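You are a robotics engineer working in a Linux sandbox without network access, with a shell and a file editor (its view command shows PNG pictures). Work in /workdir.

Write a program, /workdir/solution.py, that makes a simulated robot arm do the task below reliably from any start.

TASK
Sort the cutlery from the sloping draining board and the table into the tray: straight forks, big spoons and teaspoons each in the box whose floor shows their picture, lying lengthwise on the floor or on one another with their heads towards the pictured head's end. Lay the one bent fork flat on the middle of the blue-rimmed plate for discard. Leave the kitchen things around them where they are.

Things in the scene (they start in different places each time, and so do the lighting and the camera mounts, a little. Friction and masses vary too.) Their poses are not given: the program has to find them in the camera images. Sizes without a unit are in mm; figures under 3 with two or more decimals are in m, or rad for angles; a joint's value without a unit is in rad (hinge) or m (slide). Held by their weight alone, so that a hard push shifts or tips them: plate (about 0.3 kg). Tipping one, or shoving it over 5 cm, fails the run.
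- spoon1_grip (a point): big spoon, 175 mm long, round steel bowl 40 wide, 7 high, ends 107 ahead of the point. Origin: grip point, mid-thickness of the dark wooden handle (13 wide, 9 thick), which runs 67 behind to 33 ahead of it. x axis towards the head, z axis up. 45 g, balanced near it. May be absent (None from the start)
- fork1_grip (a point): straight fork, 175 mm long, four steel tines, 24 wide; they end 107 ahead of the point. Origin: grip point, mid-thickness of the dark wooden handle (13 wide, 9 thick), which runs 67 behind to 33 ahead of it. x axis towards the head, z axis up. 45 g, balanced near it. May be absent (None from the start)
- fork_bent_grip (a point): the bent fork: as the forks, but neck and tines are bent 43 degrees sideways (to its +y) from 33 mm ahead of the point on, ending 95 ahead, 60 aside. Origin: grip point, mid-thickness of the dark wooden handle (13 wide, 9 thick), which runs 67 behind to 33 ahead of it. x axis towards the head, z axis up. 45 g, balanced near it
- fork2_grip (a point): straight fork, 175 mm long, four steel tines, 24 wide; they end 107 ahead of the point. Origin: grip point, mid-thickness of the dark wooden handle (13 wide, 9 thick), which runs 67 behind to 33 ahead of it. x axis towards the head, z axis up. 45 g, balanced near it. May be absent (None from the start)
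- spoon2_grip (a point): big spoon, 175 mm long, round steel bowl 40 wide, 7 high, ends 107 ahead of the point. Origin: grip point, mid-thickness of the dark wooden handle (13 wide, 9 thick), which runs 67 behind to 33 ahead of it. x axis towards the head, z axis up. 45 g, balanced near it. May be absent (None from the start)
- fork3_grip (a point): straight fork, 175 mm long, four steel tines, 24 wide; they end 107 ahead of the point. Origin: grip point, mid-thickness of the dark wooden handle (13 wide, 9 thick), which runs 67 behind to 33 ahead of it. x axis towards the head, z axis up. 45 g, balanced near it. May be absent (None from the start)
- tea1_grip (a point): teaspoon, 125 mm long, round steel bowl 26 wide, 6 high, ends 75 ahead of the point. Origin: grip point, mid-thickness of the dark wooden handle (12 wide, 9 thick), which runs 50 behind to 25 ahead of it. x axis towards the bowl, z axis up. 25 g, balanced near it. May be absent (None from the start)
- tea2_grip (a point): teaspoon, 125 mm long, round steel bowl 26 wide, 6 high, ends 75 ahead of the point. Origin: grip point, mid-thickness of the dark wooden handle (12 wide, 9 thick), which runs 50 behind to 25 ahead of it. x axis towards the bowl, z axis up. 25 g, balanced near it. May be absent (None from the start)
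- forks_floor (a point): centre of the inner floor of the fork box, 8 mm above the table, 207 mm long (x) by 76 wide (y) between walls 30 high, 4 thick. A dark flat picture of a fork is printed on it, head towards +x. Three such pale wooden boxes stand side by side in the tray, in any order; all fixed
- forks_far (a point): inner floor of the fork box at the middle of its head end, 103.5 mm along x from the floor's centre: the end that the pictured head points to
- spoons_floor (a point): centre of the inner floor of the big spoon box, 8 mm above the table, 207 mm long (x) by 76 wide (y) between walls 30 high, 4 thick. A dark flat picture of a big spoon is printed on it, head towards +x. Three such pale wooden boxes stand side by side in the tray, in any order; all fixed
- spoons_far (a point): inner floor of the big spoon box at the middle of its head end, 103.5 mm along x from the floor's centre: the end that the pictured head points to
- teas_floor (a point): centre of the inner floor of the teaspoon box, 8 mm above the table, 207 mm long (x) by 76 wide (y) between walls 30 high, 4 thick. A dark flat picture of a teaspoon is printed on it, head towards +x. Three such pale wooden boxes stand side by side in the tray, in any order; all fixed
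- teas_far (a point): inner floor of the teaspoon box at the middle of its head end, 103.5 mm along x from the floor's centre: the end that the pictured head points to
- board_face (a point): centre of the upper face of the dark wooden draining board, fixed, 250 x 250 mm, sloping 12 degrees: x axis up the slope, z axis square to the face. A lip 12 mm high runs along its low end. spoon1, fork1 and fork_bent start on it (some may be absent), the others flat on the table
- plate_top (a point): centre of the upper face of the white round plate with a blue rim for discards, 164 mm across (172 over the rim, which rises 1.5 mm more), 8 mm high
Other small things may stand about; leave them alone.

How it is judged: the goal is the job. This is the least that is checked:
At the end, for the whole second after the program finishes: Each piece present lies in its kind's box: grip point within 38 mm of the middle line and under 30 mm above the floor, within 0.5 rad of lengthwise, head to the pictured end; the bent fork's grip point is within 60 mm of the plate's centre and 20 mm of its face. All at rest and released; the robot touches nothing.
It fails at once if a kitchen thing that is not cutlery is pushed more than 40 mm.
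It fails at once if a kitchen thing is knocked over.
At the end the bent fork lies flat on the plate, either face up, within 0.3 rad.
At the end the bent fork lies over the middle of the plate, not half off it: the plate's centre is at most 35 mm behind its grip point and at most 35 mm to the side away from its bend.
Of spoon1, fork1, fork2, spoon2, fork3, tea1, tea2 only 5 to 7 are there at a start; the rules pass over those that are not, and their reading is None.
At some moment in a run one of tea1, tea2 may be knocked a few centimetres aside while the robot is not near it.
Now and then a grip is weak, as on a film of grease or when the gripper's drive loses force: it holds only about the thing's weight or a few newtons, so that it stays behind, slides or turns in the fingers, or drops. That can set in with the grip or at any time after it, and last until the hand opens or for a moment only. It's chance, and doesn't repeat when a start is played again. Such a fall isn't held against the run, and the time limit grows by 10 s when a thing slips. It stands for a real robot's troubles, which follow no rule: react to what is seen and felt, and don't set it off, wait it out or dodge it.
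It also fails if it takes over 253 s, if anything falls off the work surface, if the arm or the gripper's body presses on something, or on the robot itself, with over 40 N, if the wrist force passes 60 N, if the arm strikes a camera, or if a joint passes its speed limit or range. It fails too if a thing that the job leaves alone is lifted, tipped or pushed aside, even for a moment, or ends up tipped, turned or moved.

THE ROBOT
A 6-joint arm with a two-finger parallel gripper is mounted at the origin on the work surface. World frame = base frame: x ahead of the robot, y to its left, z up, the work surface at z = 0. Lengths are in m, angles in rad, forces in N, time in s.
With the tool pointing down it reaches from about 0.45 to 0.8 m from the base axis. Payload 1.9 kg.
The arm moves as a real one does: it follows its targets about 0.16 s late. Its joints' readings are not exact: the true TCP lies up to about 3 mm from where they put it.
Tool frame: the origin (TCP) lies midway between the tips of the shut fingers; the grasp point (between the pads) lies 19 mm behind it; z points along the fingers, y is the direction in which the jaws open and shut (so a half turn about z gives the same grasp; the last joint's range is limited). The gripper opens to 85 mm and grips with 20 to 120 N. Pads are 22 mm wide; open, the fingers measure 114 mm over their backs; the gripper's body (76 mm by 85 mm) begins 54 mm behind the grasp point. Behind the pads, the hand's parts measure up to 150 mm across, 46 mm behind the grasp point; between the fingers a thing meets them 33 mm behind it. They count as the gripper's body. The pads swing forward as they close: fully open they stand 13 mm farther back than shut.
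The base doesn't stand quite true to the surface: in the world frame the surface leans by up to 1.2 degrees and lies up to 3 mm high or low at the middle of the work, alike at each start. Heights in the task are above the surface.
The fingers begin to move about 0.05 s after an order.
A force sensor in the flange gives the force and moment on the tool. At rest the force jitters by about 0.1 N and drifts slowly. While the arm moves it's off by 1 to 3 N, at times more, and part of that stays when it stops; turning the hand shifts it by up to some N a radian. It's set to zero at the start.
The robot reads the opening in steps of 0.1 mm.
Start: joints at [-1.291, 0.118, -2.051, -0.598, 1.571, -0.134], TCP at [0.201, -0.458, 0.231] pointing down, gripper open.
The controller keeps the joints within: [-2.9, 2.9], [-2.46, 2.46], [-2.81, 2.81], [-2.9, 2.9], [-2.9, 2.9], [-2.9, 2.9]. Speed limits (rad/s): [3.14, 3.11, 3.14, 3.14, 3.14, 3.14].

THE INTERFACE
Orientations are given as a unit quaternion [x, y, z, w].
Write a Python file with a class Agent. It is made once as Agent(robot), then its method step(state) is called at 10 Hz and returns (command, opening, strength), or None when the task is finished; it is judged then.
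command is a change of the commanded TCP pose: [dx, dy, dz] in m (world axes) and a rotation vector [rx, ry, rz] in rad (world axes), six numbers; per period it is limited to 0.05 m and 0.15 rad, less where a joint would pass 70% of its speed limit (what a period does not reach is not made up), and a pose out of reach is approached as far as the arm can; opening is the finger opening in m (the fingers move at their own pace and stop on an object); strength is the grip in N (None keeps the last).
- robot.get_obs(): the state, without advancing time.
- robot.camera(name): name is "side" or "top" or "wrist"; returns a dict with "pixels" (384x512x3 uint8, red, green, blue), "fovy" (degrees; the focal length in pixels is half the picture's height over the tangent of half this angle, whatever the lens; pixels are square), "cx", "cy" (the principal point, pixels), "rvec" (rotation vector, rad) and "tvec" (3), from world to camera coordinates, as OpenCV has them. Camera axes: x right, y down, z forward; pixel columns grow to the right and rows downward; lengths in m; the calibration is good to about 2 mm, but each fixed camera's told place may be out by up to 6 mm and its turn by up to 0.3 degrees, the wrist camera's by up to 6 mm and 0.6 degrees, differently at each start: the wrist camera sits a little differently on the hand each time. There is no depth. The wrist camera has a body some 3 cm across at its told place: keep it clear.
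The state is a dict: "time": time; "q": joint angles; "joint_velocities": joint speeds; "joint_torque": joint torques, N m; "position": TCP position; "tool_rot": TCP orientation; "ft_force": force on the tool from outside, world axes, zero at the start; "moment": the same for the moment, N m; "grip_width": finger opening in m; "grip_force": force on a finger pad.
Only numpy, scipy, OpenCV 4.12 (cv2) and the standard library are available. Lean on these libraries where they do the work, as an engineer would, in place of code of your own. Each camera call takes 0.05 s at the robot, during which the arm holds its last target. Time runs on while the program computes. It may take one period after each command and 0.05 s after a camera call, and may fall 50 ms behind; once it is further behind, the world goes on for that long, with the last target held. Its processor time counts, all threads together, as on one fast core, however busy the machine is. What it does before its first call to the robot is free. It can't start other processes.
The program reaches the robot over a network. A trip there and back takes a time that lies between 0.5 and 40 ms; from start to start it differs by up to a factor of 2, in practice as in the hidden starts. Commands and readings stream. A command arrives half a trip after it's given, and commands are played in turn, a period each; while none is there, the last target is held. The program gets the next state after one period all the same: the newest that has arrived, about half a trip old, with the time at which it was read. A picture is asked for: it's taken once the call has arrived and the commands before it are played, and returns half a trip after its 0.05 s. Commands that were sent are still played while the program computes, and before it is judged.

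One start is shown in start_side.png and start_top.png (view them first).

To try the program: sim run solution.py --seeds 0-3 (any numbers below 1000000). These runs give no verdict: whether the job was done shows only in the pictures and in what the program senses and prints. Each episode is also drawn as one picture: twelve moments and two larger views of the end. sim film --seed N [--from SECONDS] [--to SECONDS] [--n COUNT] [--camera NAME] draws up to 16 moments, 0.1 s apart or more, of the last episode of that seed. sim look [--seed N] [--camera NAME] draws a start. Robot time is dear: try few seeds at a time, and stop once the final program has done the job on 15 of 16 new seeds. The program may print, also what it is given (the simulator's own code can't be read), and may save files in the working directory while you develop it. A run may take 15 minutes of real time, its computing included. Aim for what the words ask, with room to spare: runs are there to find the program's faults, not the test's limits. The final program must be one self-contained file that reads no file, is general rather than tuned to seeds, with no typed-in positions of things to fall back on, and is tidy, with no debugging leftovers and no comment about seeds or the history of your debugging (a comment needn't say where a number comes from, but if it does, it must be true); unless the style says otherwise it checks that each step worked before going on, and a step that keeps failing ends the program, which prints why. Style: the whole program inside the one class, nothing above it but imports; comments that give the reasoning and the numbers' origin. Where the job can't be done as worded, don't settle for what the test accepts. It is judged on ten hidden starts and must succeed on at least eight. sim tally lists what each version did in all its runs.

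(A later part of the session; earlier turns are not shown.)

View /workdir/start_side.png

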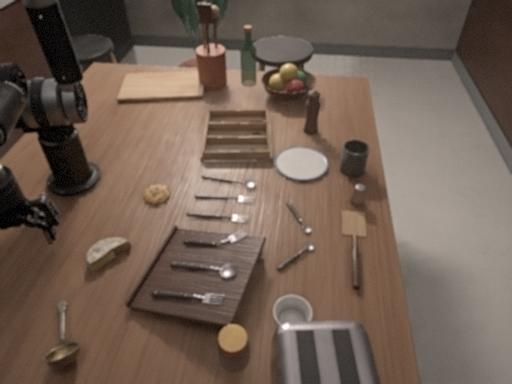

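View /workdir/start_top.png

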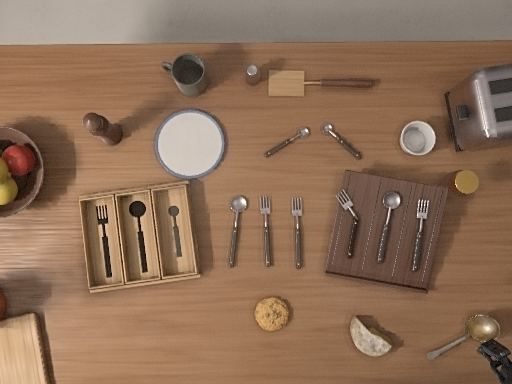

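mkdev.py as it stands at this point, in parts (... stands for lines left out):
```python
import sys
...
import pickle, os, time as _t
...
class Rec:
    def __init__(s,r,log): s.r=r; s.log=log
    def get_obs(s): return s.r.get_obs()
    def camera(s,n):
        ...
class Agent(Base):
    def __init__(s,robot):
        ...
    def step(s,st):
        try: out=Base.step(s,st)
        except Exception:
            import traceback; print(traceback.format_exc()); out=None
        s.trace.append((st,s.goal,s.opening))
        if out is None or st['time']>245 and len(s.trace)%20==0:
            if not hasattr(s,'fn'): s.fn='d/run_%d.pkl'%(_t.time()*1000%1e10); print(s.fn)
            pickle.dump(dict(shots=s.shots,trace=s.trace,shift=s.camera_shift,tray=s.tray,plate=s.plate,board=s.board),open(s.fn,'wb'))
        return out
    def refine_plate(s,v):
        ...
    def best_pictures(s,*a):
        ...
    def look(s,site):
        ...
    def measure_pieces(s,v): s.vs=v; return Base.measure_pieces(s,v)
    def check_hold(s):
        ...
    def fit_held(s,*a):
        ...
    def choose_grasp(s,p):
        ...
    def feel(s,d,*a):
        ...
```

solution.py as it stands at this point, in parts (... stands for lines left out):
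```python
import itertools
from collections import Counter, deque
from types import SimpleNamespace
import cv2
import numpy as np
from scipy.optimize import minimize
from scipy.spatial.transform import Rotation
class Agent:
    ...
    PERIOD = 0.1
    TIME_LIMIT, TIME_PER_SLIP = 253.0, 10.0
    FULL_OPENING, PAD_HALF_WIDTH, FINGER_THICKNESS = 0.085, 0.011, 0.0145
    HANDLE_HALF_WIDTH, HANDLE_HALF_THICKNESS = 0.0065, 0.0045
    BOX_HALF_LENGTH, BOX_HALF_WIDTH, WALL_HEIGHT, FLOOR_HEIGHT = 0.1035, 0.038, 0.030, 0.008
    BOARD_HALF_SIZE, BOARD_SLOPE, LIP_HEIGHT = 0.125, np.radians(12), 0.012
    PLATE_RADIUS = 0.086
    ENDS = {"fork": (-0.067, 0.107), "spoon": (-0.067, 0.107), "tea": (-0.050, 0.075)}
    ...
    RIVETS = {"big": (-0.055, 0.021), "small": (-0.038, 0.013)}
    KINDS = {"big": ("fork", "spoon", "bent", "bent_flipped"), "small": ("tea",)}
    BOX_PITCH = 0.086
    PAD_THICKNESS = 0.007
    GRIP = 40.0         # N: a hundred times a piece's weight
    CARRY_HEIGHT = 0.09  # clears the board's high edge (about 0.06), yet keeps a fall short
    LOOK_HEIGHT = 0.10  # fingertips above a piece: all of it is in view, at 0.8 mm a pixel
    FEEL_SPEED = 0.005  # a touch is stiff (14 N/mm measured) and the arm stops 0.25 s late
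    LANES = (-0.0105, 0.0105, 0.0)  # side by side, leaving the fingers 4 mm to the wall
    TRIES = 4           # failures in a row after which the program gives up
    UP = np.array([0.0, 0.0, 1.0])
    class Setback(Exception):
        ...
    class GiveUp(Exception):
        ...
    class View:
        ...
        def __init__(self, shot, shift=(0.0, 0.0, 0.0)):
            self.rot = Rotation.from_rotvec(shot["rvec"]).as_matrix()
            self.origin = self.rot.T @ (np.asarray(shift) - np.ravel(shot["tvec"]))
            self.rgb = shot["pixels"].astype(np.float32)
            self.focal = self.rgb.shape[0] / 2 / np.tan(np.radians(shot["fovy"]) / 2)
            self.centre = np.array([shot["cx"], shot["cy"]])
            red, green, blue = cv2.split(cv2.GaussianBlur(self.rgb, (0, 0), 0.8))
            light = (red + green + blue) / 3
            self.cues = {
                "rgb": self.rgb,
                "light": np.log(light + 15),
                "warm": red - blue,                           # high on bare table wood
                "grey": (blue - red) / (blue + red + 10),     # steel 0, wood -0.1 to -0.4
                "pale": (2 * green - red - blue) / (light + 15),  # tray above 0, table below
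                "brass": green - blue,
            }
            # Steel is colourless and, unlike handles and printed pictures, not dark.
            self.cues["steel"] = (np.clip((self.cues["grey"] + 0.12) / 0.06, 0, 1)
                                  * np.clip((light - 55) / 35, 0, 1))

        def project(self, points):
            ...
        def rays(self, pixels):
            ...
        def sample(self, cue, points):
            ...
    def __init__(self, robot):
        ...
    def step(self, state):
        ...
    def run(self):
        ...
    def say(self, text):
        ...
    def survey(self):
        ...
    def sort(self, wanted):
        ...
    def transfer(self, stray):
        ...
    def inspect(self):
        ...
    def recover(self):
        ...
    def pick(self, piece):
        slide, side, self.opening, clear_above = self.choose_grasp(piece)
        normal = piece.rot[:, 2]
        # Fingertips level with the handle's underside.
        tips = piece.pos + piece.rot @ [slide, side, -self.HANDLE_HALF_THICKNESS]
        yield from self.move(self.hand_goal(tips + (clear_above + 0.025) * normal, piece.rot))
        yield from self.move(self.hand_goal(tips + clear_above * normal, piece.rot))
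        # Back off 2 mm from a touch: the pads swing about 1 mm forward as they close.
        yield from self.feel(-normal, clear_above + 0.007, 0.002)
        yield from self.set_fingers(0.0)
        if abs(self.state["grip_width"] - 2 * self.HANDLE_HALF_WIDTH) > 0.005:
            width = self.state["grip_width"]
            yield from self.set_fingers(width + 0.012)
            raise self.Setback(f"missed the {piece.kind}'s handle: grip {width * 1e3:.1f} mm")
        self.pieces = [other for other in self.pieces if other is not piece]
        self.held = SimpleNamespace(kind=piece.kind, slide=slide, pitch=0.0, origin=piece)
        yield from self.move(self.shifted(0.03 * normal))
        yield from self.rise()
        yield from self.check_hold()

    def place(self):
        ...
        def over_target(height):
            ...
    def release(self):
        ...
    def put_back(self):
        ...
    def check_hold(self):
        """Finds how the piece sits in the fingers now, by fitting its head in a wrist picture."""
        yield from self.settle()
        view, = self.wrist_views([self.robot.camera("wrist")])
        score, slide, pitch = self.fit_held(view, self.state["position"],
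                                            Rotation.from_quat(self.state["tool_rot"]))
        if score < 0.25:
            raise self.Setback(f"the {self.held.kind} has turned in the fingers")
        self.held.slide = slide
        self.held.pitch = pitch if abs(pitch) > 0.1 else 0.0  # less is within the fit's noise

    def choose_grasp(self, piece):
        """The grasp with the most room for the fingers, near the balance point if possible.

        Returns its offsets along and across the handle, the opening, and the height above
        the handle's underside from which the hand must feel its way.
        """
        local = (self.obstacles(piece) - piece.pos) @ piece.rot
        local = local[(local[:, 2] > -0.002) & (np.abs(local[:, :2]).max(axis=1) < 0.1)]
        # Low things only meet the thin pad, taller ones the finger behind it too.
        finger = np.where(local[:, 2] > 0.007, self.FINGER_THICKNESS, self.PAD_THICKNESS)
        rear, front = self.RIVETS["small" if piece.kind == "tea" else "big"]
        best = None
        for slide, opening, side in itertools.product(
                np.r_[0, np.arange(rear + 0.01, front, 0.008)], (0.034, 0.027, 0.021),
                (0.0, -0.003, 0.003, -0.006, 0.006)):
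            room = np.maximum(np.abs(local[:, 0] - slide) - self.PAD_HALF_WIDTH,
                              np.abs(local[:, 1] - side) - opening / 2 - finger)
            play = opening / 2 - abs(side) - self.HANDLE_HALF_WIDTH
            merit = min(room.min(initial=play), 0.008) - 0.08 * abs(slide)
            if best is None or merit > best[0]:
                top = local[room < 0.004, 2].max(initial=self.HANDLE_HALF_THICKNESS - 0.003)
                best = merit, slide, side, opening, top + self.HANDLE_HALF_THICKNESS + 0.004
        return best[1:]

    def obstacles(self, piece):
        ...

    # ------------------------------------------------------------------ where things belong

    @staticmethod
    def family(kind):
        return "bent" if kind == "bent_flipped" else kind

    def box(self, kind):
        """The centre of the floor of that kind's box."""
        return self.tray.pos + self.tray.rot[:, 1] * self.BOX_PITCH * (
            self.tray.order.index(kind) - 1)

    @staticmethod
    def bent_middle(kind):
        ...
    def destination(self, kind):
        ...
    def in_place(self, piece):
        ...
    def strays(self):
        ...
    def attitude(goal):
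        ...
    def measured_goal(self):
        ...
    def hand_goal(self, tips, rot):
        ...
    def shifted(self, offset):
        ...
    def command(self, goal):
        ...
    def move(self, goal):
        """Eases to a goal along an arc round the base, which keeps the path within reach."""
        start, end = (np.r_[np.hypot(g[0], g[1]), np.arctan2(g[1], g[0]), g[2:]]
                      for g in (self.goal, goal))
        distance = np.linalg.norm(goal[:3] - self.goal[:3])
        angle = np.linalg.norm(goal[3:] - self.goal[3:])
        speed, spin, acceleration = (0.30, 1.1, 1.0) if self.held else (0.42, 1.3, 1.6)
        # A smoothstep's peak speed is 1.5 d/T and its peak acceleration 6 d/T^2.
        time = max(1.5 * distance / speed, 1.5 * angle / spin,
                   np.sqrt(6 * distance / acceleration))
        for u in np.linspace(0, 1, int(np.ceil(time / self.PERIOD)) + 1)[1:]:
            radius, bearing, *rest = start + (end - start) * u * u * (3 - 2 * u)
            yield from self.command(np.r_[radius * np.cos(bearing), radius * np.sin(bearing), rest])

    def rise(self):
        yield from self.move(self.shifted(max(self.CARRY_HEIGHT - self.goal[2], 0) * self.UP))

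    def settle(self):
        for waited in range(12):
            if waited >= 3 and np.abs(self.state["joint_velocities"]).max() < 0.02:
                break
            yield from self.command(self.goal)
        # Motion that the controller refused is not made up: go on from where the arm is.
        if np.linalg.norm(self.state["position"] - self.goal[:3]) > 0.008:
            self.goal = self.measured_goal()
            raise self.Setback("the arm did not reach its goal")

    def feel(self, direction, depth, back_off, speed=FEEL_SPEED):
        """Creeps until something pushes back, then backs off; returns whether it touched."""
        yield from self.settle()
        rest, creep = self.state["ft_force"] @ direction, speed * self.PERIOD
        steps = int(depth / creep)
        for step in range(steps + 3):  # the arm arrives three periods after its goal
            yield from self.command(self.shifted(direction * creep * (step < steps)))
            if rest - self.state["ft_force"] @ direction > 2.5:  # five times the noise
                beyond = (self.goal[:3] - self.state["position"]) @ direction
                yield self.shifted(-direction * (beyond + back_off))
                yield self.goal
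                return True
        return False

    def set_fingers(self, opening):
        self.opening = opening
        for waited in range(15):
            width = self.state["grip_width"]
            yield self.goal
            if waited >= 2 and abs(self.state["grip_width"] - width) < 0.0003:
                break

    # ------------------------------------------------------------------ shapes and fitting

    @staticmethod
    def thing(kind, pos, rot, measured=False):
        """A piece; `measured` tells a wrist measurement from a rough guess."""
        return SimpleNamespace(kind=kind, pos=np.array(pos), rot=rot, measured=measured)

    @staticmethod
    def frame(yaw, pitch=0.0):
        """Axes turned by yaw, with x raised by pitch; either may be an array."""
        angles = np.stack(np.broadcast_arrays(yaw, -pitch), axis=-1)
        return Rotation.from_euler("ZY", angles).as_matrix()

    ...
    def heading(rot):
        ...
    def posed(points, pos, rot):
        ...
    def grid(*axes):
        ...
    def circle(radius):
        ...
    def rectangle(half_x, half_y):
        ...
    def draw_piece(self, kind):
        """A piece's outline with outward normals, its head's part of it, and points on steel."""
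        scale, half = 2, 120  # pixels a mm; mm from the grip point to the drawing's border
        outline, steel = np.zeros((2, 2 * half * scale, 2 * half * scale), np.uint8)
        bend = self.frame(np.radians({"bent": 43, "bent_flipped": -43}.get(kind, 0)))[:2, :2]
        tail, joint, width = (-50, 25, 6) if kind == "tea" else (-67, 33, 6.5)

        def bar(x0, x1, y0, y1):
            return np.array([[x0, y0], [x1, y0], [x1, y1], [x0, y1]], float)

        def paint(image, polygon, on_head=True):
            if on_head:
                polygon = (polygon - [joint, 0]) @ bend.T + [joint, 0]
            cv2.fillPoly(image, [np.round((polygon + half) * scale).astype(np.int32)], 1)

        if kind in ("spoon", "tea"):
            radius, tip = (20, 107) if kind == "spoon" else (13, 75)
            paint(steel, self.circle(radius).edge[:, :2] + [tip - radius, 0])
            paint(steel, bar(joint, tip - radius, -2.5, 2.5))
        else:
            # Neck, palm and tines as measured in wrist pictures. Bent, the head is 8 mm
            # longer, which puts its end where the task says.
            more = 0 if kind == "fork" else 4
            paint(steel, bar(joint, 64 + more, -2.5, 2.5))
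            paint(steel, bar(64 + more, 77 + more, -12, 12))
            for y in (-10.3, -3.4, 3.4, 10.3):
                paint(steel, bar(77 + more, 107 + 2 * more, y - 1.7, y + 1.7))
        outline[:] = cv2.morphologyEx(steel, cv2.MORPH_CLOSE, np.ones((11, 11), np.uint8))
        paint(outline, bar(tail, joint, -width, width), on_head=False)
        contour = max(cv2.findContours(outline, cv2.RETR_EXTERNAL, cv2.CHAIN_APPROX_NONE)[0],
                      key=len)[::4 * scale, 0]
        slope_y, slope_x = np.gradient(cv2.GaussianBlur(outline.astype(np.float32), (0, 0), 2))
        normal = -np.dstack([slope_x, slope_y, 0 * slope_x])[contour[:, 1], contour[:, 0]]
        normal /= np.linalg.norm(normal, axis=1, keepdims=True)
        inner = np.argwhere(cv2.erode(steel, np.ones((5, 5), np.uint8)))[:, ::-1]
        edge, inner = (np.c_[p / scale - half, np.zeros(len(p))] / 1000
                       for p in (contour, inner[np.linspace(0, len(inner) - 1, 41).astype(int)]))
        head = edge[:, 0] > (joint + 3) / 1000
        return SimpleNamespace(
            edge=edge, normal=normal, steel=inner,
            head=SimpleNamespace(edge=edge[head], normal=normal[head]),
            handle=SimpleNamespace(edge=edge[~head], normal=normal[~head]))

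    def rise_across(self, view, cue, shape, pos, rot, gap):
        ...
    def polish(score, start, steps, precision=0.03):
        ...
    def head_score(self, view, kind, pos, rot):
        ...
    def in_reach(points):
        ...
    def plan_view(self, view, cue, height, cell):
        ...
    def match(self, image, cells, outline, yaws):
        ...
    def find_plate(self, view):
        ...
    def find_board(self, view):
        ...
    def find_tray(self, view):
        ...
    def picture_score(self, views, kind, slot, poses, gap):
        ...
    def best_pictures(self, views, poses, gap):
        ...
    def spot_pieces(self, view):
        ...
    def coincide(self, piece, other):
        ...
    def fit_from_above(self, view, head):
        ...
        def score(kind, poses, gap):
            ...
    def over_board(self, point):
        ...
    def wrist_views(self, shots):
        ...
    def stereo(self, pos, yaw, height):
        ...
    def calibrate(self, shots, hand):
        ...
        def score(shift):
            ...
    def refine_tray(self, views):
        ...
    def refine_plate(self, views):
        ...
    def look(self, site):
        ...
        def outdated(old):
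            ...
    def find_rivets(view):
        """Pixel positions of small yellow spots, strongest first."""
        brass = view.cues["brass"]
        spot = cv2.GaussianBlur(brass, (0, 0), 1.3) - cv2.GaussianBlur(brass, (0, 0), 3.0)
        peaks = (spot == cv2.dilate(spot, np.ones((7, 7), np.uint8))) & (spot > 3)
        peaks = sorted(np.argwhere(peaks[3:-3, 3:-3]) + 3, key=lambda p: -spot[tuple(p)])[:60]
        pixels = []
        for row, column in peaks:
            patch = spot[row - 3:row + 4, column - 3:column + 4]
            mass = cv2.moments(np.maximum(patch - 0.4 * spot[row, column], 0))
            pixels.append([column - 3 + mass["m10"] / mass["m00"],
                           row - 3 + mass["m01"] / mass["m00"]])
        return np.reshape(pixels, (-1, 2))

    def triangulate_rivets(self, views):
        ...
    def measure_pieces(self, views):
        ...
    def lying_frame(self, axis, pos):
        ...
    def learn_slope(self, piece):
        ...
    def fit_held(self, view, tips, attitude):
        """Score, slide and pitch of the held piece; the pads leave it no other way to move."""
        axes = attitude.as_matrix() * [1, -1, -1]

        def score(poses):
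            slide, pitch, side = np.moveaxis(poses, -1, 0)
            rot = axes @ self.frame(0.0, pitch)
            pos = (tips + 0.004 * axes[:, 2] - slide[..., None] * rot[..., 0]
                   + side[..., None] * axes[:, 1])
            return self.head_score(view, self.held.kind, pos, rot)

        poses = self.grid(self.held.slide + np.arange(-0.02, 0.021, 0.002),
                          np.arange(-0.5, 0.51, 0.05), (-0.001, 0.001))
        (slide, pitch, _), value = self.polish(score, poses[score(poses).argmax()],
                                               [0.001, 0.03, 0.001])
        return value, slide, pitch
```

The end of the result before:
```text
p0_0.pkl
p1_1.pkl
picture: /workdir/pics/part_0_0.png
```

```bash
cd /workdir; python3 - <<'E'
s=open('mkdev.py').read()
s=s.replace("if out is None or st['time']>245 and len(s.trace)%20==0:","if out is None or st['time']>245 and len(s.trace)%20==0 or np.linalg.norm(st['ft_force'])>30 or VERB and len(s.trace)%100==0:")
open('mkdev.py','w').write(s)
E
cat > inj0.py <<'E'
Dev=Agent
class Agent(Dev):
    def strays(s):
        L=Dev.strays(s)
        b=[p for p in L if s.over_board(p.pos)]
        return b or L
    def step(s,st):
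        o=Dev.step(s,st)
        if np.linalg.norm(st['ft_force']-s.recent[0][1])>2.5 and st['position'][2]<.04: print('%.2f'%st['time'],(st['position']*1e3).round(1),(s.goal[:3]*1e3).round(1),st['ft_force'].round(1),round(st['grip_width']*1e3,1),round(st['grip_force'],1))
        if st['time']>45: pickle.dump(dict(shots=s.shots,trace=s.trace,shift=s.camera_shift),open('d/a.pkl','wb')); return None
        return o
E
python3 mkdev.py 1 inj0.py; sim run dev.py --seeds 0
```

```text
seed 0: ran (46.34 s, 2.01 s of it while the program computed)
  peaks (forces smoothed over 0.04 s; joint_speed as a share of its limit): {'wrist_N': 20.6, 'joint_speed': 0.62}
  printed:
    (array([0.488     , 0.258     , 0.008     , 6.14355897]), ('tea', 'fork', 'spoon'), np.float32(0.83636016))
    (array([ 0.486     ,  0.256     ,  0.008     , -0.17453293]), ('tea', 'fork', 'spoon'), np.float32(0.8516019))
    (array([ 0.48583023,  0.25467923,  0.00810964, -0.12017245]), ('tea', 'fork', 'spoon'), np.float32(0.8359322))
    (array([ 0.48562734,  0.25428964,  0.00739802, -0.14664159]), ('tea', 'fork', 'spoon'), np.float32(0.881511))
    shift [-1.  -3.9  1.6] tray [0.4858 0.2546 0.008 ] plate [0.6944 0.1497 0.0042]
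       8.4 s  7 pieces; boxes from right to left: ('tea', 'fork', 'spoon')
      11.1 s     see spoon [ 416 -301   22] y-9 p12 0.91 | fork [ 432 -223   24] y-16 p13 0.98 | bent [ 400 -382   19] y-16 p12 0.67 | fork [467 -29   0] y1 p1 0.57
               grasp [ 0.  0. 34. 10.]
    d/run_9219195892.pkl
    14.52 [ 432.6 -223.3   21.6] [ 431.9 -222.9   23.4] [-11.5   1.5   7.5] 34.0 4.7
    14.62 [ 432.6 -223.3   21.6] [ 431.9 -222.9   23.4] [-15.    2.9  11.3] 34.0 6.9
      14.7 s     feel True after 7.8 mm
    14.72 [ 432.7 -223.3   21.7] [ 431.9 -222.9   23.4] [-8.4 -0.2  1.4] 34.0 1.6
    14.92 [ 433.3 -223.8   23.6] [ 431.9 -222.9   23.4] [-4.8 -1.8 -1.3] 17.0 0.0
    15.02 [ 433.1 -223.6   24.1] [ 431.9 -222.9   23.4] [-2.9 -2.3 -1.7] 11.4 42.6
    15.12 [ 433.  -223.5   24.4] [ 431.2 -222.7   26.5] [-1.2 -2.5 -1.5] 11.4 42.5
    15.22 [ 432.9 -223.4   24.6] [ 429.6 -222.3   33.8] [ 1.1 -3.  -1.6] 11.4 42.5
    15.32 [ 432.6 -223.2   26. ] [ 427.8 -221.8   42.4] [ 2.1 -3.2 -2. ] 11.4 42.5
    15.42 [ 431.8 -222.6   30.1] [ 426.2 -221.3   49.7] [ 1.2 -3.2 -1.4] 11.4 42.5
    15.52 [ 430.3 -221.5   36.6] [ 425.6 -221.2   52.7] [-5.6 -1.8 -2.1] 11.4 42.6
      16.5 s     held 0.96 slide 0.2 pitch -0.09 w 11.4 F 42.6
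      19.3 s     held 0.96 slide 0.6 pitch -0.02 w 11.4 F 42.6
    22.38 [465.2 247.    8.1] [465.  247.1   9.1] [-6.7 -1.8  4.4] 11.4 43.1
    22.48 [465.6 247.1   8.1] [465.  247.1   9.1] [-7.1 -2.2  6.2] 11.4 43.4
      22.6 s     feel True after 7.8 mm
    22.58 [465.6 247.2   8.1] [465.  247.1   9.1] [-6.8 -1.9  5.8] 11.4 43.3
    22.78 [465.2 247.    8. ] [465.  247.1   9.1] [-5.8 -1.7 -0.1] 17.4 0.0
    22.88 [465.3 247.1   8.7] [465.  247.1  15.1] [-5.7 -1.3  0.1] 17.4 0.0
    22.98 [465.5 247.1   9.5] [465.  247.1  30.1] [-6.2 -1.7 -0.3] 17.4 0.0
      25.3 s     see fork [465 248   9] y-8 p0 0.98*
      25.3 s  fork put away
      28.5 s     see spoon [ 417 -300   24] y-9 p12 0.99 | bent [ 401 -381   21] y-16 p12 0.70
               grasp [ 0.  0. 34. 10.]
    32.10 [ 417.8 -300.7   20.6] [ 417.1 -300.4   22.5] [-13.8   3.3  10. ] 34.0 6.2
    32.20 [ 417.8 -300.8   20.6] [ 417.1 -300.4   22.5] [-17.8   5.7  14.5] 34.0 8.7
      32.3 s     feel True after 8.7 mm
    32.30 [ 417.9 -300.8   20.8] [ 417.1 -300.4   22.5] [-8.9  0.7  1.9] 34.0 2.0
    32.50 [ 418.3 -301.2   22.5] [ 417.1 -300.4   22.5] [-5.7 -1.2 -1. ] 17.0 0.0
    32.60 [ 418.4 -301.3   23.1] [ 417.1 -300.4   22.5] [-5.6 -1.9 -1.5] 11.4 43.0
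    32.70 [ 418.1 -301.    23.3] [ 416.4 -300.3   25.6] [-3.3 -2.5 -1.3] 11.4 43.0
    32.80 [ 418.  -300.9   23.5] [ 414.9 -299.9   32.8] [-1.2 -3.5 -1.4] 11.4 42.9
    32.90 [ 417.7 -300.6   25. ] [ 413.1 -299.6   41.5] [ 0.6 -3.3 -1.6] 11.4 42.9
    33.00 [ 417.  -299.8   29.1] [ 411.5 -299.2   48.8] [-1.2 -2.9 -1.6] 11.4 42.9
    33.10 [ 415.7 -298.5   35.6] [ 410.9 -299.1   51.8] [-5.4 -1.  -1.6] 11.4 43.0
      34.1 s     held 1.00 slide -0.6 pitch 0.03 w 11.4 F 43.0
      37.7 s     held 1.00 slide -1.2 pitch -0.07 w 11.4 F 43.0
    40.65 [475.8 332.2   8.5] [475.8 332.4   9.5] [-6.5 -1.9  3.7] 11.4 43.4
    40.75 [476.2 332.3   8.5] [475.8 332.4   9.5] [-6.8 -2.1  4.7] 11.4 43.6
      40.9 s     feel True after 7.5 mm
    40.85 [476.2 332.3   8.5] [475.8 332.4   9.5] [-6.8 -1.7  4. ] 11.4 43.5
    41.05 [475.7 332.2   8.3] [475.8 332.4   9.5] [-5.9 -1.8  0.3] 17.4 0.0
    41.15 [475.9 332.3   9. ] [475.8 332.4  15.4] [-6.  -1.6  0.5] 17.4 0.0
    41.25 [476.  332.4   9.8] [475.8 332.4  30.3] [-5.7 -1.8 -0.5] 17.4 0.0
      43.5 s     see spoon [475 333  10] y-8 p0 0.99* | fork [464 248   8] y-8 p1 0.94*
      43.5 s  spoon put away
seed 0 drawn, picture: /workdir/pics/film_5_0.png
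1 run
```

```bash
cd /workdir; cat > v7.py <<'E'
import pickle,cv2,numpy as np,sys
from scipy.spatial.transform import Rotation as R
from solution import Agent
d=pickle.load(open('d/a.pkl','rb'))
for st,g,o in d['trace']:
    if np.abs(st['joint_velocities']).max()>1.5: print(round(st['time'],1),st['position'].round(2),st['joint_velocities'].round(1))
H=[s for s in d['shots'] if s[3].startswith('hold')]
cv2.imwrite('pics/w.png',np.hstack([cv2.resize(s[1]['pixels'][:300,180:370,::-1],None,fx=2,fy=2,interpolation=cv2.INTER_CUBIC) for s in H]))
for st,g,o in d['trace'][::3][25:110]: print(round(st['time'],1),((st['position']-g[:3])*1e3).round(1),end=';')
E
python3 v7.py
```

View /workdir/pics/w.png

```text
11.6 [ 0.42 -0.24  0.11] [ 0.   1.  -0.5 -1.8  0.2  0.1]
11.7 [ 0.42 -0.23  0.09] [ 0.   1.2 -0.4 -1.9  0.2  0.1]
11.8 [ 0.42 -0.23  0.08] [ 0.   1.  -0.2 -1.6  0.1  0.1]
29.1 [ 0.41 -0.31  0.09] [ 0.   0.8 -0.4 -1.5  0.3  0. ]
10.0 [5.8 3.9 0.8];10.3 [10.4 14.4  0.4];10.6 [17.3 21.6  0.5];10.9 [1.2 1.  0.5];11.3 [-4.  -4.9 22.2];11.6 [ -7.6 -15.8  53.5];11.9 [-5.1 -4.7 20.2];12.2 [-4.8 -1.6 12.1];12.5 [-0.8 -0.9  1.6];12.8 [-0.2 -0.2  2.1];13.1 [-0.2 -0.1  1.9];13.4 [-0.2 -0.1  1.8];13.7 [-0.2 -0.1  1.9];14.0 [-0.2 -0.1  1.9];14.3 [-0.2 -0.1  1.9];14.6 [ 0.8 -0.4 -1.9];14.9 [ 1.4 -0.9  0.1];15.2 [ 3.3 -1.1 -9.2];15.5 [  4.7  -0.3 -16.1];15.8 [  0.9   0.8 -23. ];16.1 [  0.4  -0.  -11.3];16.4 [ 0.1 -0.2 -0.2];16.8 [-10.8 -17.1   0.2];17.1 [-23.4 -43.5   0.2];17.4 [-24.4 -66.4   0.5];17.7 [-15.  -81.5   0.5];18.0 [ -0.3 -84.6   0.6];18.3 [ 12.1 -74.3   0.5];18.6 [ 15.6 -53.    0.4];18.9 [  7.4 -20.8   0.3];19.2 [ 0.7 -1.8  0.8];19.6 [ 0.  -0.5 26.9];19.9 [ 2.1  0.6 36.7];20.2 [0.6 0.  5.5];20.5 [0.8 0.1 2.2];20.8 [ 0.2 -0.1  2.1];21.1 [-0.1 -0.2  1.8];21.4 [-0.3 -0.3  1.7];21.7 [-0.6 -0.3  1.6];22.0 [-0.7 -0.4  1.5];22.3 [-0.1 -0.1  1.9];22.6 [ 0.5  0.1 -1. ];22.9 [ 0.3  0.  -6.4];23.2 [  0.7   0.2 -47.5];23.5 [ -0.8  -3.7 -22.5];23.8 [ -2.3 -17.3 -17.1];24.1 [ 0.  -1.7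 -0.8];24.5 [ 8.9 14.9  0.2];24.8 [14.2 25.4  0.5];25.1 [0.8 2.9 0.8];25.4 [-7.3 14.4  0.2];25.7 [-24.5  62.   -0.6];26.0 [-20.2 100.3  -1.9];26.3 [  4.7 114.9  -2.1];26.6 [ 28.4 100.4  -1.9];26.9 [30.7 62.9 -1.4];27.2 [ 7.7 14.3 -0.5];27.5 [0.1 0.5 0.3];27.9 [15.6 25.   0.6];28.2 [ 9.  11.8  2.5];28.5 [-1.  -1.4  5.9];28.9 [ -7.7 -15.2  43.3];29.2 [-3.4 -7.4 19.8];29.5 [-4.8 -0.9 17.3];29.8 [-1.8 -1.1  1. ];30.1 [-0.2 -0.4  1.9];30.4 [-0.2 -0.2  1.9];30.7 [-0.2 -0.1  1.9];31.0 [-0.2 -0.1  1.9];31.3 [-0.2 -0.1  1.9];31.6 [-0.1 -0.1  1.9];31.9 [-0.1 -0.1  1.9];32.2 [ 0.8 -0.4 -1.9];32.5 [ 1.2 -0.8 -0.1];32.8 [ 3.1 -0.9 -9.3];33.1 [  4.8   0.5 -16.3];33.4 [  0.6   0.1 -23.3];33.7 [  0.1  -0.4 -11.4];34.0 [ 0.1 -0.3 -0.2];34.4 [-10.5 -11.9   0.2];34.7 [-25.9 -31.   -0.1];35.0 [-31.9 -50.5   1. ];35.3 [-30.9 -68.4   0.5];35.6 [-22.  -82.    0.3];35.9 [ -7.9 -88.4   0.3];
```

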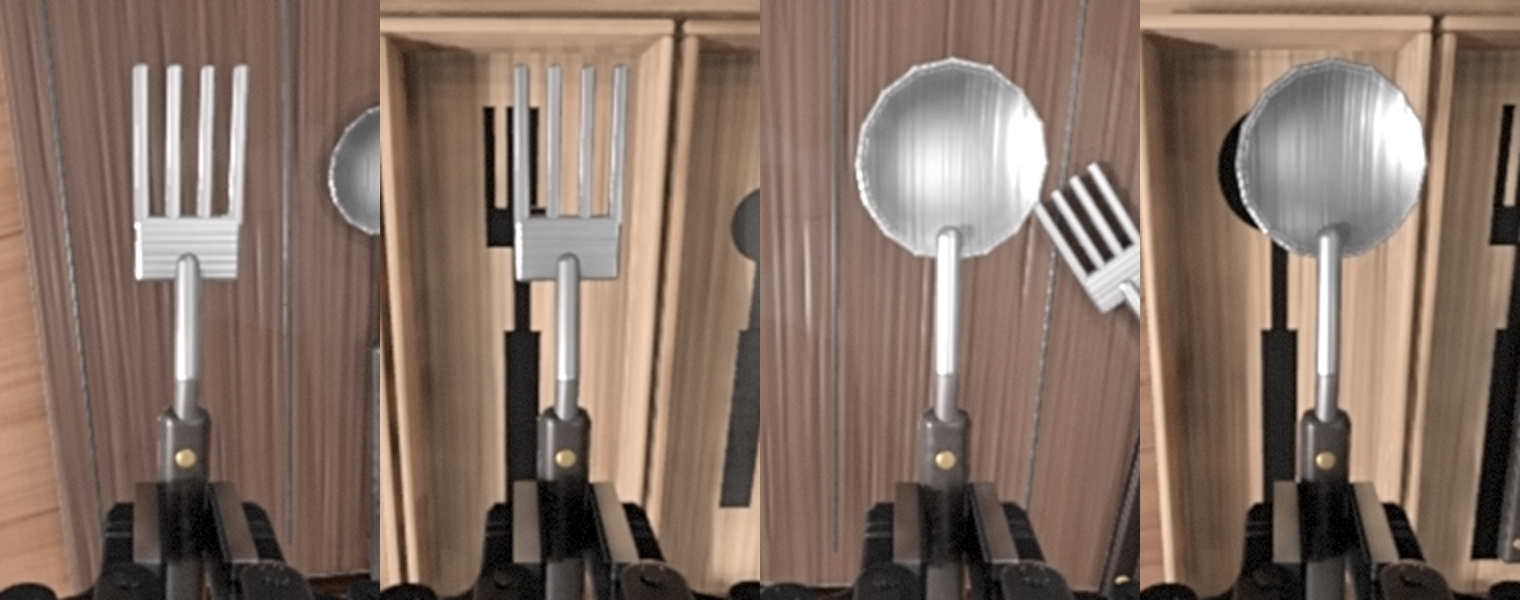

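```bash
cd /workdir; python3 - <<'E'
s=open('solution.py').read()
def rep(a,b):
    global s
    assert a in s,a
    s=s.replace(a,b)
rep('''            # Neck, palm and tines as measured in wrist pictures. Bent, the head is 8 mm
            # longer, which puts its end where the task says.
            more = 0 if kind == "fork" else 4
            paint(steel, bar(joint, 64 + more, -2.5, 2.5))
            paint(steel, bar(64 + more, 77 + more, -12, 12))
            for y in (-10.3, -3.4, 3.4, 10.3):
                paint(steel, bar(77 + more, 107 + 2 * more, y - 1.7, y + 1.7))
''','''            # Neck, palm and tines as measured in wrist pictures.
            paint(steel, bar(joint, 64, -2.5, 2.5))
            paint(steel, bar(64, 77, -12, 12))
            for y in (-10.3, -3.4, 3.4, 10.3):
                paint(steel, bar(77, 107, y - 1.7, y + 1.7))
''')
rep('''                "brass": green - blue,
            }
''','''            }
            # Brass rivets are small spots that are yellower than their surroundings.
            self.cues["rivet"] = (cv2.GaussianBlur(green - blue, (0, 0), 1.3)
                                  - cv2.GaussianBlur(green - blue, (0, 0), 3.0))
''')
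rep('''        brass = view.cues["brass"]
        spot = cv2.GaussianBlur(brass, (0, 0), 1.3) - cv2.GaussianBlur(brass, (0, 0), 3.0)
''','''        spot = view.cues["rivet"]
''')
rep('''        speed, spin, acceleration = (0.30, 1.1, 1.0) if self.held else (0.42, 1.3, 1.6)
        # A smoothstep's peak speed is 1.5 d/T and its peak acceleration 6 d/T^2.
        time = max(1.5 * distance / speed, 1.5 * angle / spin,
                   np.sqrt(6 * distance / acceleration))
''','''        speed, acceleration = (0.32, 1.0) if self.held else (0.42, 1.6)
        # A smoothstep's peak speed is 1.5 d/T and its peak acceleration 6 d/T^2. Going out or
        # down swings the joints most; these rates keep them under the controller's 70 % cap.
        folding = np.linalg.norm((end - start)[[0, 2]])
        time = max(1.5 * np.linalg.norm([distance / speed, folding / 0.3, angle / 1.3]),
                   np.sqrt(6 * distance / acceleration))
''')
a=s.index('    def settle'); b=s.index('    def set_fingers')
s=s[:a]+'''    def settle(self):
        """Waits for the arm to stop, and sees to it that it has stopped at its goal."""
        for _ in range(self.TRIES):
            for waited in range(12):
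                if waited >= 3 and np.abs(self.state["joint_velocities"]).max() < 0.02:
                    break
                yield from self.command(self.goal)
            if np.linalg.norm(self.state["position"] - self.goal[:3]) < 0.003:
                return
            # Motion that the controller refused is not made up: go on from where the arm is.
            wanted, self.goal = self.goal, self.measured_goal()
            self.recent.clear()
            yield from self.move(wanted)
        self.goal = self.measured_goal()
        raise self.Setback("the arm does not reach its goal")

    def feel(self, direction, depth, back_off, speed=FEEL_SPEED):
        """Creeps until something pushes back, then backs off; returns whether it touched."""
        yield from self.settle()
        rest, creep = self.state["ft_force"] @ direction, speed * self.PERIOD

        def pressing():
            return rest - self.state["ft_force"] @ direction > 2.5  # five times the noise

        steps = int(depth / creep)
        for step in range(steps + 3):  # the arm arrives three periods after its goal
            yield from self.command(self.shifted(direction * creep * (step < steps)))
            if pressing():
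                break
        else:
            return False
        # When the push is felt, the goal is about three periods' creep past the surface.
        yield self.shifted(-direction * (3 * creep + back_off))
        for waited in range(15):
            if waited >= 2 and not pressing():
                return True
            yield self.shifted(-direction * creep * (waited >= 3))
        raise self.Setback("still pressing on something after backing off")

'''+s[b:]
rep("(0.034, 0.027, 0.021)","(0.030, 0.025, 0.020)")
rep('''        # Back off 2 mm from a touch: the pads swing about 1 mm forward as they close.
        yield from self.feel(-normal, clear_above + 0.007, 0.002)''','''        # The pads swing up to 1 mm forward as they close, and would wedge against the ground.
        yield from self.feel(-normal, clear_above + 0.007, 0.0016)''')
rep('''            return self.head_score(view, self.held.kind, pos, rot)
''','''            # The head's outline alone says little about depth. The front rivet pins the
            # slide, and of two poses that fit alike the unturned one is the likelier.
            spot = view.sample("rivet", self.posed(rivet, pos, rot))[..., 0]
            return (self.head_score(view, self.held.kind, pos, rot) * (1 + spot / 40)
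                    * (1 - 0.3 * np.abs(pitch)))
''')
rep('''        axes = attitude.as_matrix() * [1, -1, -1]

''','''        axes = attitude.as_matrix() * [1, -1, -1]
        rivet = np.array([[self.rivets(self.held.kind)[1], 0, self.HANDLE_HALF_THICKNESS]])

''')
rep('''rear, front = self.RIVETS["small" if piece.kind == "tea" else "big"]''','rear, front = self.rivets(piece.kind)')
rep('''    def box(self, kind):''','''    def rivets(self, kind):
        return self.RIVETS["small" if kind == "tea" else "big"]

    def box(self, kind):''')
rep("abs(pitch) > 0.1 else","abs(pitch) > 0.15 else")
rep("            self.recent.clear()\n","")
open('solution.py','w').write(s)
E
cat > t_hold.py <<'E'
import pickle,cv2,numpy as np,sys
from types import SimpleNamespace as N
from scipy.spatial.transform import Rotation as R
from solution import Agent
for f in sys.argv[1:]:
  d=pickle.load(open(f,'rb'));a=Agent(None);a.camera_shift=d['shift']
  for n,c,st,tag in d['shots']:
    if tag.startswith('hold'):
        a.held=N(kind=tag[5:],slide=0.);print(tag,round(st['time'],1),np.round(a.fit_held(a.wrist_views([c])[0],st['position'],R.from_quat(st['tool_rot'])),4))
E
python3 t_hold.py d/a.pkl d/run*.pkl
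cat > inj1.py <<'E'
Dev=Agent
class Agent(Dev):
    n=0
    def place(s):
        s.n+=1
        if s.n==1:   # flip the piece over, to see its underside
            g=s.goal.copy(); g[:3]=[.58,-.03,.085]; g[4]=1.25
            yield from s.move(g); yield from s.settle()
            s.held=None; s.opening=.04
            for _ in range(8): yield s.goal
            g=g.copy(); g[4]=0; g[2]=.11; yield from s.move(g)
            s.pieces.append(s.thing('fork',[.58,-.03,0],np.eye(3)))
            raise s.Setback('test flip')
        return (yield from Dev.place(s))
E
python3 mkdev.py 1 inj1.py; rm d/run*; sim run dev.py --seeds 1
```

```text
hold fork 16.6 [ 1.2426e+00 -1.0000e-04 -4.0000e-02]
hold fork 19.4 [ 1.2253e+00 -3.0000e-04 -4.3700e-02]
hold spoon 34.2 [ 1.3199e+00 -4.0000e-04 -1.0000e-04]
hold spoon 37.8 [ 1.2758e+00 -2.0000e-04 -3.0000e-04]
hold fork 16.6 [ 1.2426e+00 -1.0000e-04 -4.0000e-02]
hold fork 19.4 [ 1.2253e+00 -3.0000e-04 -4.3700e-02]
hold spoon 34.2 [ 1.3199e+00 -4.0000e-04 -1.0000e-04]
hold spoon 37.8 [ 1.2758e+00 -2.0000e-04 -3.0000e-04]
seed 1: ran (233.72 s, 4.22 s of it while the program computed)
  peaks (forces smoothed over 0.04 s; joint_speed as a share of its limit): {'wrist_N': 29.21, 'joint_speed': 0.57}
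  printed:
    (array([0.47      , 0.294     , 0.008     , 0.13962634]), ('spoon', 'tea', 'fork'), np.float32(0.9348972))
    (array([0.476     , 0.284     , 0.008     , 0.10471976]), ('spoon', 'tea', 'fork'), np.float32(0.8080042))
    (array([0.47737209, 0.28514163, 0.00625357, 0.12111001]), ('spoon', 'tea', 'fork'), np.float32(0.84530926))
    (array([0.47856216, 0.28558034, 0.00862913, 0.13607434]), ('spoon', 'tea', 'fork'), np.float32(0.83362395))
    shift [ 4.5 -1.4  1.3] tray [0.4785 0.2856 0.0087] plate [0.6965 0.1676 0.0047]
       8.5 s  8 pieces; boxes from right to left: ('spoon', 'tea', 'fork')
      11.1 s     see spoon [ 453 -100   -3] y-0 p-0 0.72 | fork [484  42  -1] y3 p-0 0.89
               grasp [ 0.  0. 30. 10.]
    d/run_9219330434.pkl
      14.7 s     feel True after 7.6 mm
      16.7 s     held 1.16 slide -0.6 pitch -0.03 w 12.1 F 24.8
      21.3 s  test flip
      23.5 s     see spoon [ 453 -100   -2] y-0 p-0 0.82 | fork [462 -23  -2] y1 p0 0.92
               grasp [ 0.  0. 30. 10.]
      27.3 s     feel True after 7.9 mm
      29.3 s     held 1.17 slide -0.5 pitch -0.03 w 11.4 F 43.4
      31.6 s     held 1.18 slide -0.6 pitch -0.00 w 11.4 F 43.4
      35.2 s     feel True after 8.4 mm
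      37.8 s     see fork [448 358  11] y8 p1 0.82*
      37.8 s  fork put away
      40.5 s     see tea [658 -25  -1] y-54 p-0 0.91 | fork [578  23  -1] y8 p-0 0.91
               grasp [ 0.  0. 30. 10.]
      44.6 s     feel True after 8.6 mm
      46.6 s     held 1.17 slide -0.3 pitch -0.01 w 12.4 F 15.8
      48.8 s     held 1.13 slide -0.4 pitch 0.00 w 12.4 F 15.8
      54.0 s     feel True after 15.5 mm
      56.7 s     see fork [448 356  11] y8 p1 0.66* | fork [445 381  12] y8 p1 0.56*
      56.7 s  fork put away
      60.1 s     see tea [658 -25   1] y-54 p0 0.96
               grasp [ 0.  0. 30. 10.]
      64.6 s     feel True after 9.7 mm
      66.5 s     held 1.18 slide -0.1 pitch -0.04 w 10.2 F 42.6
      69.1 s     held 1.17 slide -0.5 pitch 0.00 w 10.2 F 42.6
      72.6 s     feel True after 7.0 mm
      75.3 s     see tea [466 274  10] y8 p-0 0.85* | fork [449 355  11] y8 p1 0.67*
      75.3 s  tea put away
      78.1 s     see spoon [ 453 -100   -2] y0 p0 0.95 | spoon [ 451 -238   33] y1 p12 0.45
               grasp [ 0.  0. 30. 10.]
      81.9 s     feel True after 8.0 mm
      83.9 s     held 1.22 slide -0.8 pitch -0.01 w 11.4 F 43.4
      84.8 s  the spoon slipped out of the fingers
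      86.7 s     see spoon [483  34  -1] y-3 p-0 0.94
               grasp [ 0.  0. 30. 10.]
      90.6 s     feel True after 8.4 mm
      92.6 s     held 1.20 slide -0.5 pitch 0.00 w 11.4 F 43.5
      94.0 s     held 1.19 slide -0.5 pitch 0.00 w 11.4 F 43.5
      98.1 s     feel True after 10.0 mm
     100.7 s     see tea [466 274  10] y8 p1 0.82* | spoon [471 188   9] y8 p1 0.76* | fork [449 355  11] y8 p0 0.47*
     100.7 s  spoon put away
     104.1 s     see tea [ 687 -210   -2] y45 p-0 0.96
               grasp [ 0.  0. 30. 10.]
     108.3 s     feel True after 8.5 mm
     110.2 s     held 1.19 slide -1.5 pitch -0.05 w 10.2 F 42.7
     113.5 s     held 1.09 slide 0.4 pitch -0.24 w 10.2 F 42.7
     117.0 s     feel True after 7.2 mm
     119.8 s     see spoon [471 188   8] y7 p-1 0.73* | tea [467 300  10] y9 p1 0.87* | tea [466 274  10] y8 p1 0.85* | fork [449 356  11] y8 p0 0.73* | fork [446 381  13] y7 p0 0.56*
     119.8 s  tea put away
     123.1 s     see spoon [ 451 -237   34] y1 p11 0.92 | fork [ 435 -392   32] y-2 p12 0.75
               grasp [ 0.  0. 30. 10.]
     127.0 s     feel True after 8.5 mm
     128.8 s     held 1.25 slide -0.4 pitch 0.00 w 11.4 F 43.2
     131.4 s     held 1.16 slide 0.1 pitch 0.00 w 11.4 F 43.2
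     135.8 s     feel True after 12.4 mm
     138.3 s     see tea [466 274  10] y8 p1 0.88* | tea [467 299  10] y9 p1 0.86* | spoon [468 208  12] y9 p3 0.75* | spoon [471 187   9] y8 p0 0.65* | fork [449 355  11] y8 p0 0.63*
     138.3 s  spoon put away
     141.4 s     see bent [ 442 -316   33] y-6 p13 0.97 | fork [ 435 -392   32] y-2 p13 0.93
               grasp [ 0.  0. 30. 10.]
     145.3 s     feel True after 8.6 mm
     147.1 s     held 1.21 slide -0.2 pitch 0.00 w 11.4 F 43.5
     150.2 s     held 0.97 slide -0.2 pitch -0.01 w 11.4 F 43.5
     153.5 s     feel True after 4.8 mm
     155.9 s     see bent [687 145   9] y14 p-0 0.57*
     155.9 s  bent put away
     159.3 s     see fork [ 435 -392   32] y-2 p12 0.96
               grasp [ 0.  0. 30. 10.]
     163.2 s     feel True after 8.7 mm
     164.9 s     held 1.20 slide -0.5 pitch 0.00 w 11.4 F 43.9
     168.9 s     held 1.17 slide -0.5 pitch -0.00 w 11.4 F 43.9
     174.5 s     feel True after 17.3 mm
     177.2 s     see tea [466 274   9] y8 p-0 0.76* | tea [467 300  10] y10 p1 0.78* | fork [447 367  18] y8 p1 0.67* | fork [448 356  10] y8 p1 0.74* | spoon [468 208  11] y9 p3 0.47* | fork [446 381  11] y8 p-0 0.66*
     177.2 s  fork put away
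     179.2 s     see fork [447 366  18] y8 p1 0.76* | tea [467 300   9] y9 p-1 0.88* | tea [466 274   9] y8 p0 0.85* | fork [448 355  11] y8 p1 0.73*
     188.4 s     see tea [465 273   9] y8 p1 0.83*
     188.4 s  no loose piece where the bent_flipped was expected
     191.2 s     see fork [447 367  18] y8 p1 0.78* | tea [467 300   9] y9 p-0 0.86* | tea [466 274   9] y8 p-1 0.87* | fork [448 355  10] y8 p0 0.70*
     200.7 s     see tea [465 273   9] y8 p1 0.79*
     200.7 s  no loose piece where the bent_flipped was expected
     203.4 s     see fork [447 367  18] y8 p1 0.78* | tea [467 300   9] y9 p-1 0.85* | tea [466 274   9] y8 p-0 0.87* | fork [448 355  10] y8 p1 0.71*
     212.9 s     see tea [465 273   9] y8 p0 0.82*
     212.9 s  no loose piece where the bent_flipped was expected
     215.7 s     see fork [447 367  18] y8 p1 0.78* | tea [467 300  10] y9 p-1 0.86* | tea [466 274   9] y8 p-1 0.87* | fork [448 355  10] y8 p1 0.70*
     225.2 s     see tea [465 273   9] y8 p1 0.81*
     225.2 s  no loose piece where the bent_flipped was expected
     227.9 s     see fork [447 367  18] y8 p1 0.77* | tea [467 300  10] y9 p-0 0.86* | tea [466 274   9] y8 p-0 0.87* | fork [448 355  10] y8 p1 0.70*
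     231.8 s  stopping: the same step keeps failing
seed 1 drawn, picture: /workdir/pics/film_6_1.png
1 run
```

View /workdir/pics/film_6_1.png

```bash
cd /workdir; cat > show.py <<'E'
import pickle,cv2,numpy as np,sys
d=pickle.load(open(sys.argv[1],'rb'));ims=[]
for t in map(float,sys.argv[2:]):
    s=min(d['shots'],key=lambda s:abs(s[2]['time']-t)); im=s[1]['pixels'][:,:,::-1].copy()
    cv2.putText(im,'%s %.1f %s'%(s[0],s[2]['time'],s[3]),(5,375),0,.5,(0,255,0)); ims.append(im)
while len(ims)%3: ims.append(ims[0]*0)
cv2.imwrite('pics/w.png',np.vstack([np.hstack(ims[i:i+3]) for i in range(0,len(ims),3)]))
E
python3 show.py d/run_9219330434.pkl 11 23.5 40.5 110.2 113.4 123 155.9 177.2 183
```

View /workdir/pics/w.png

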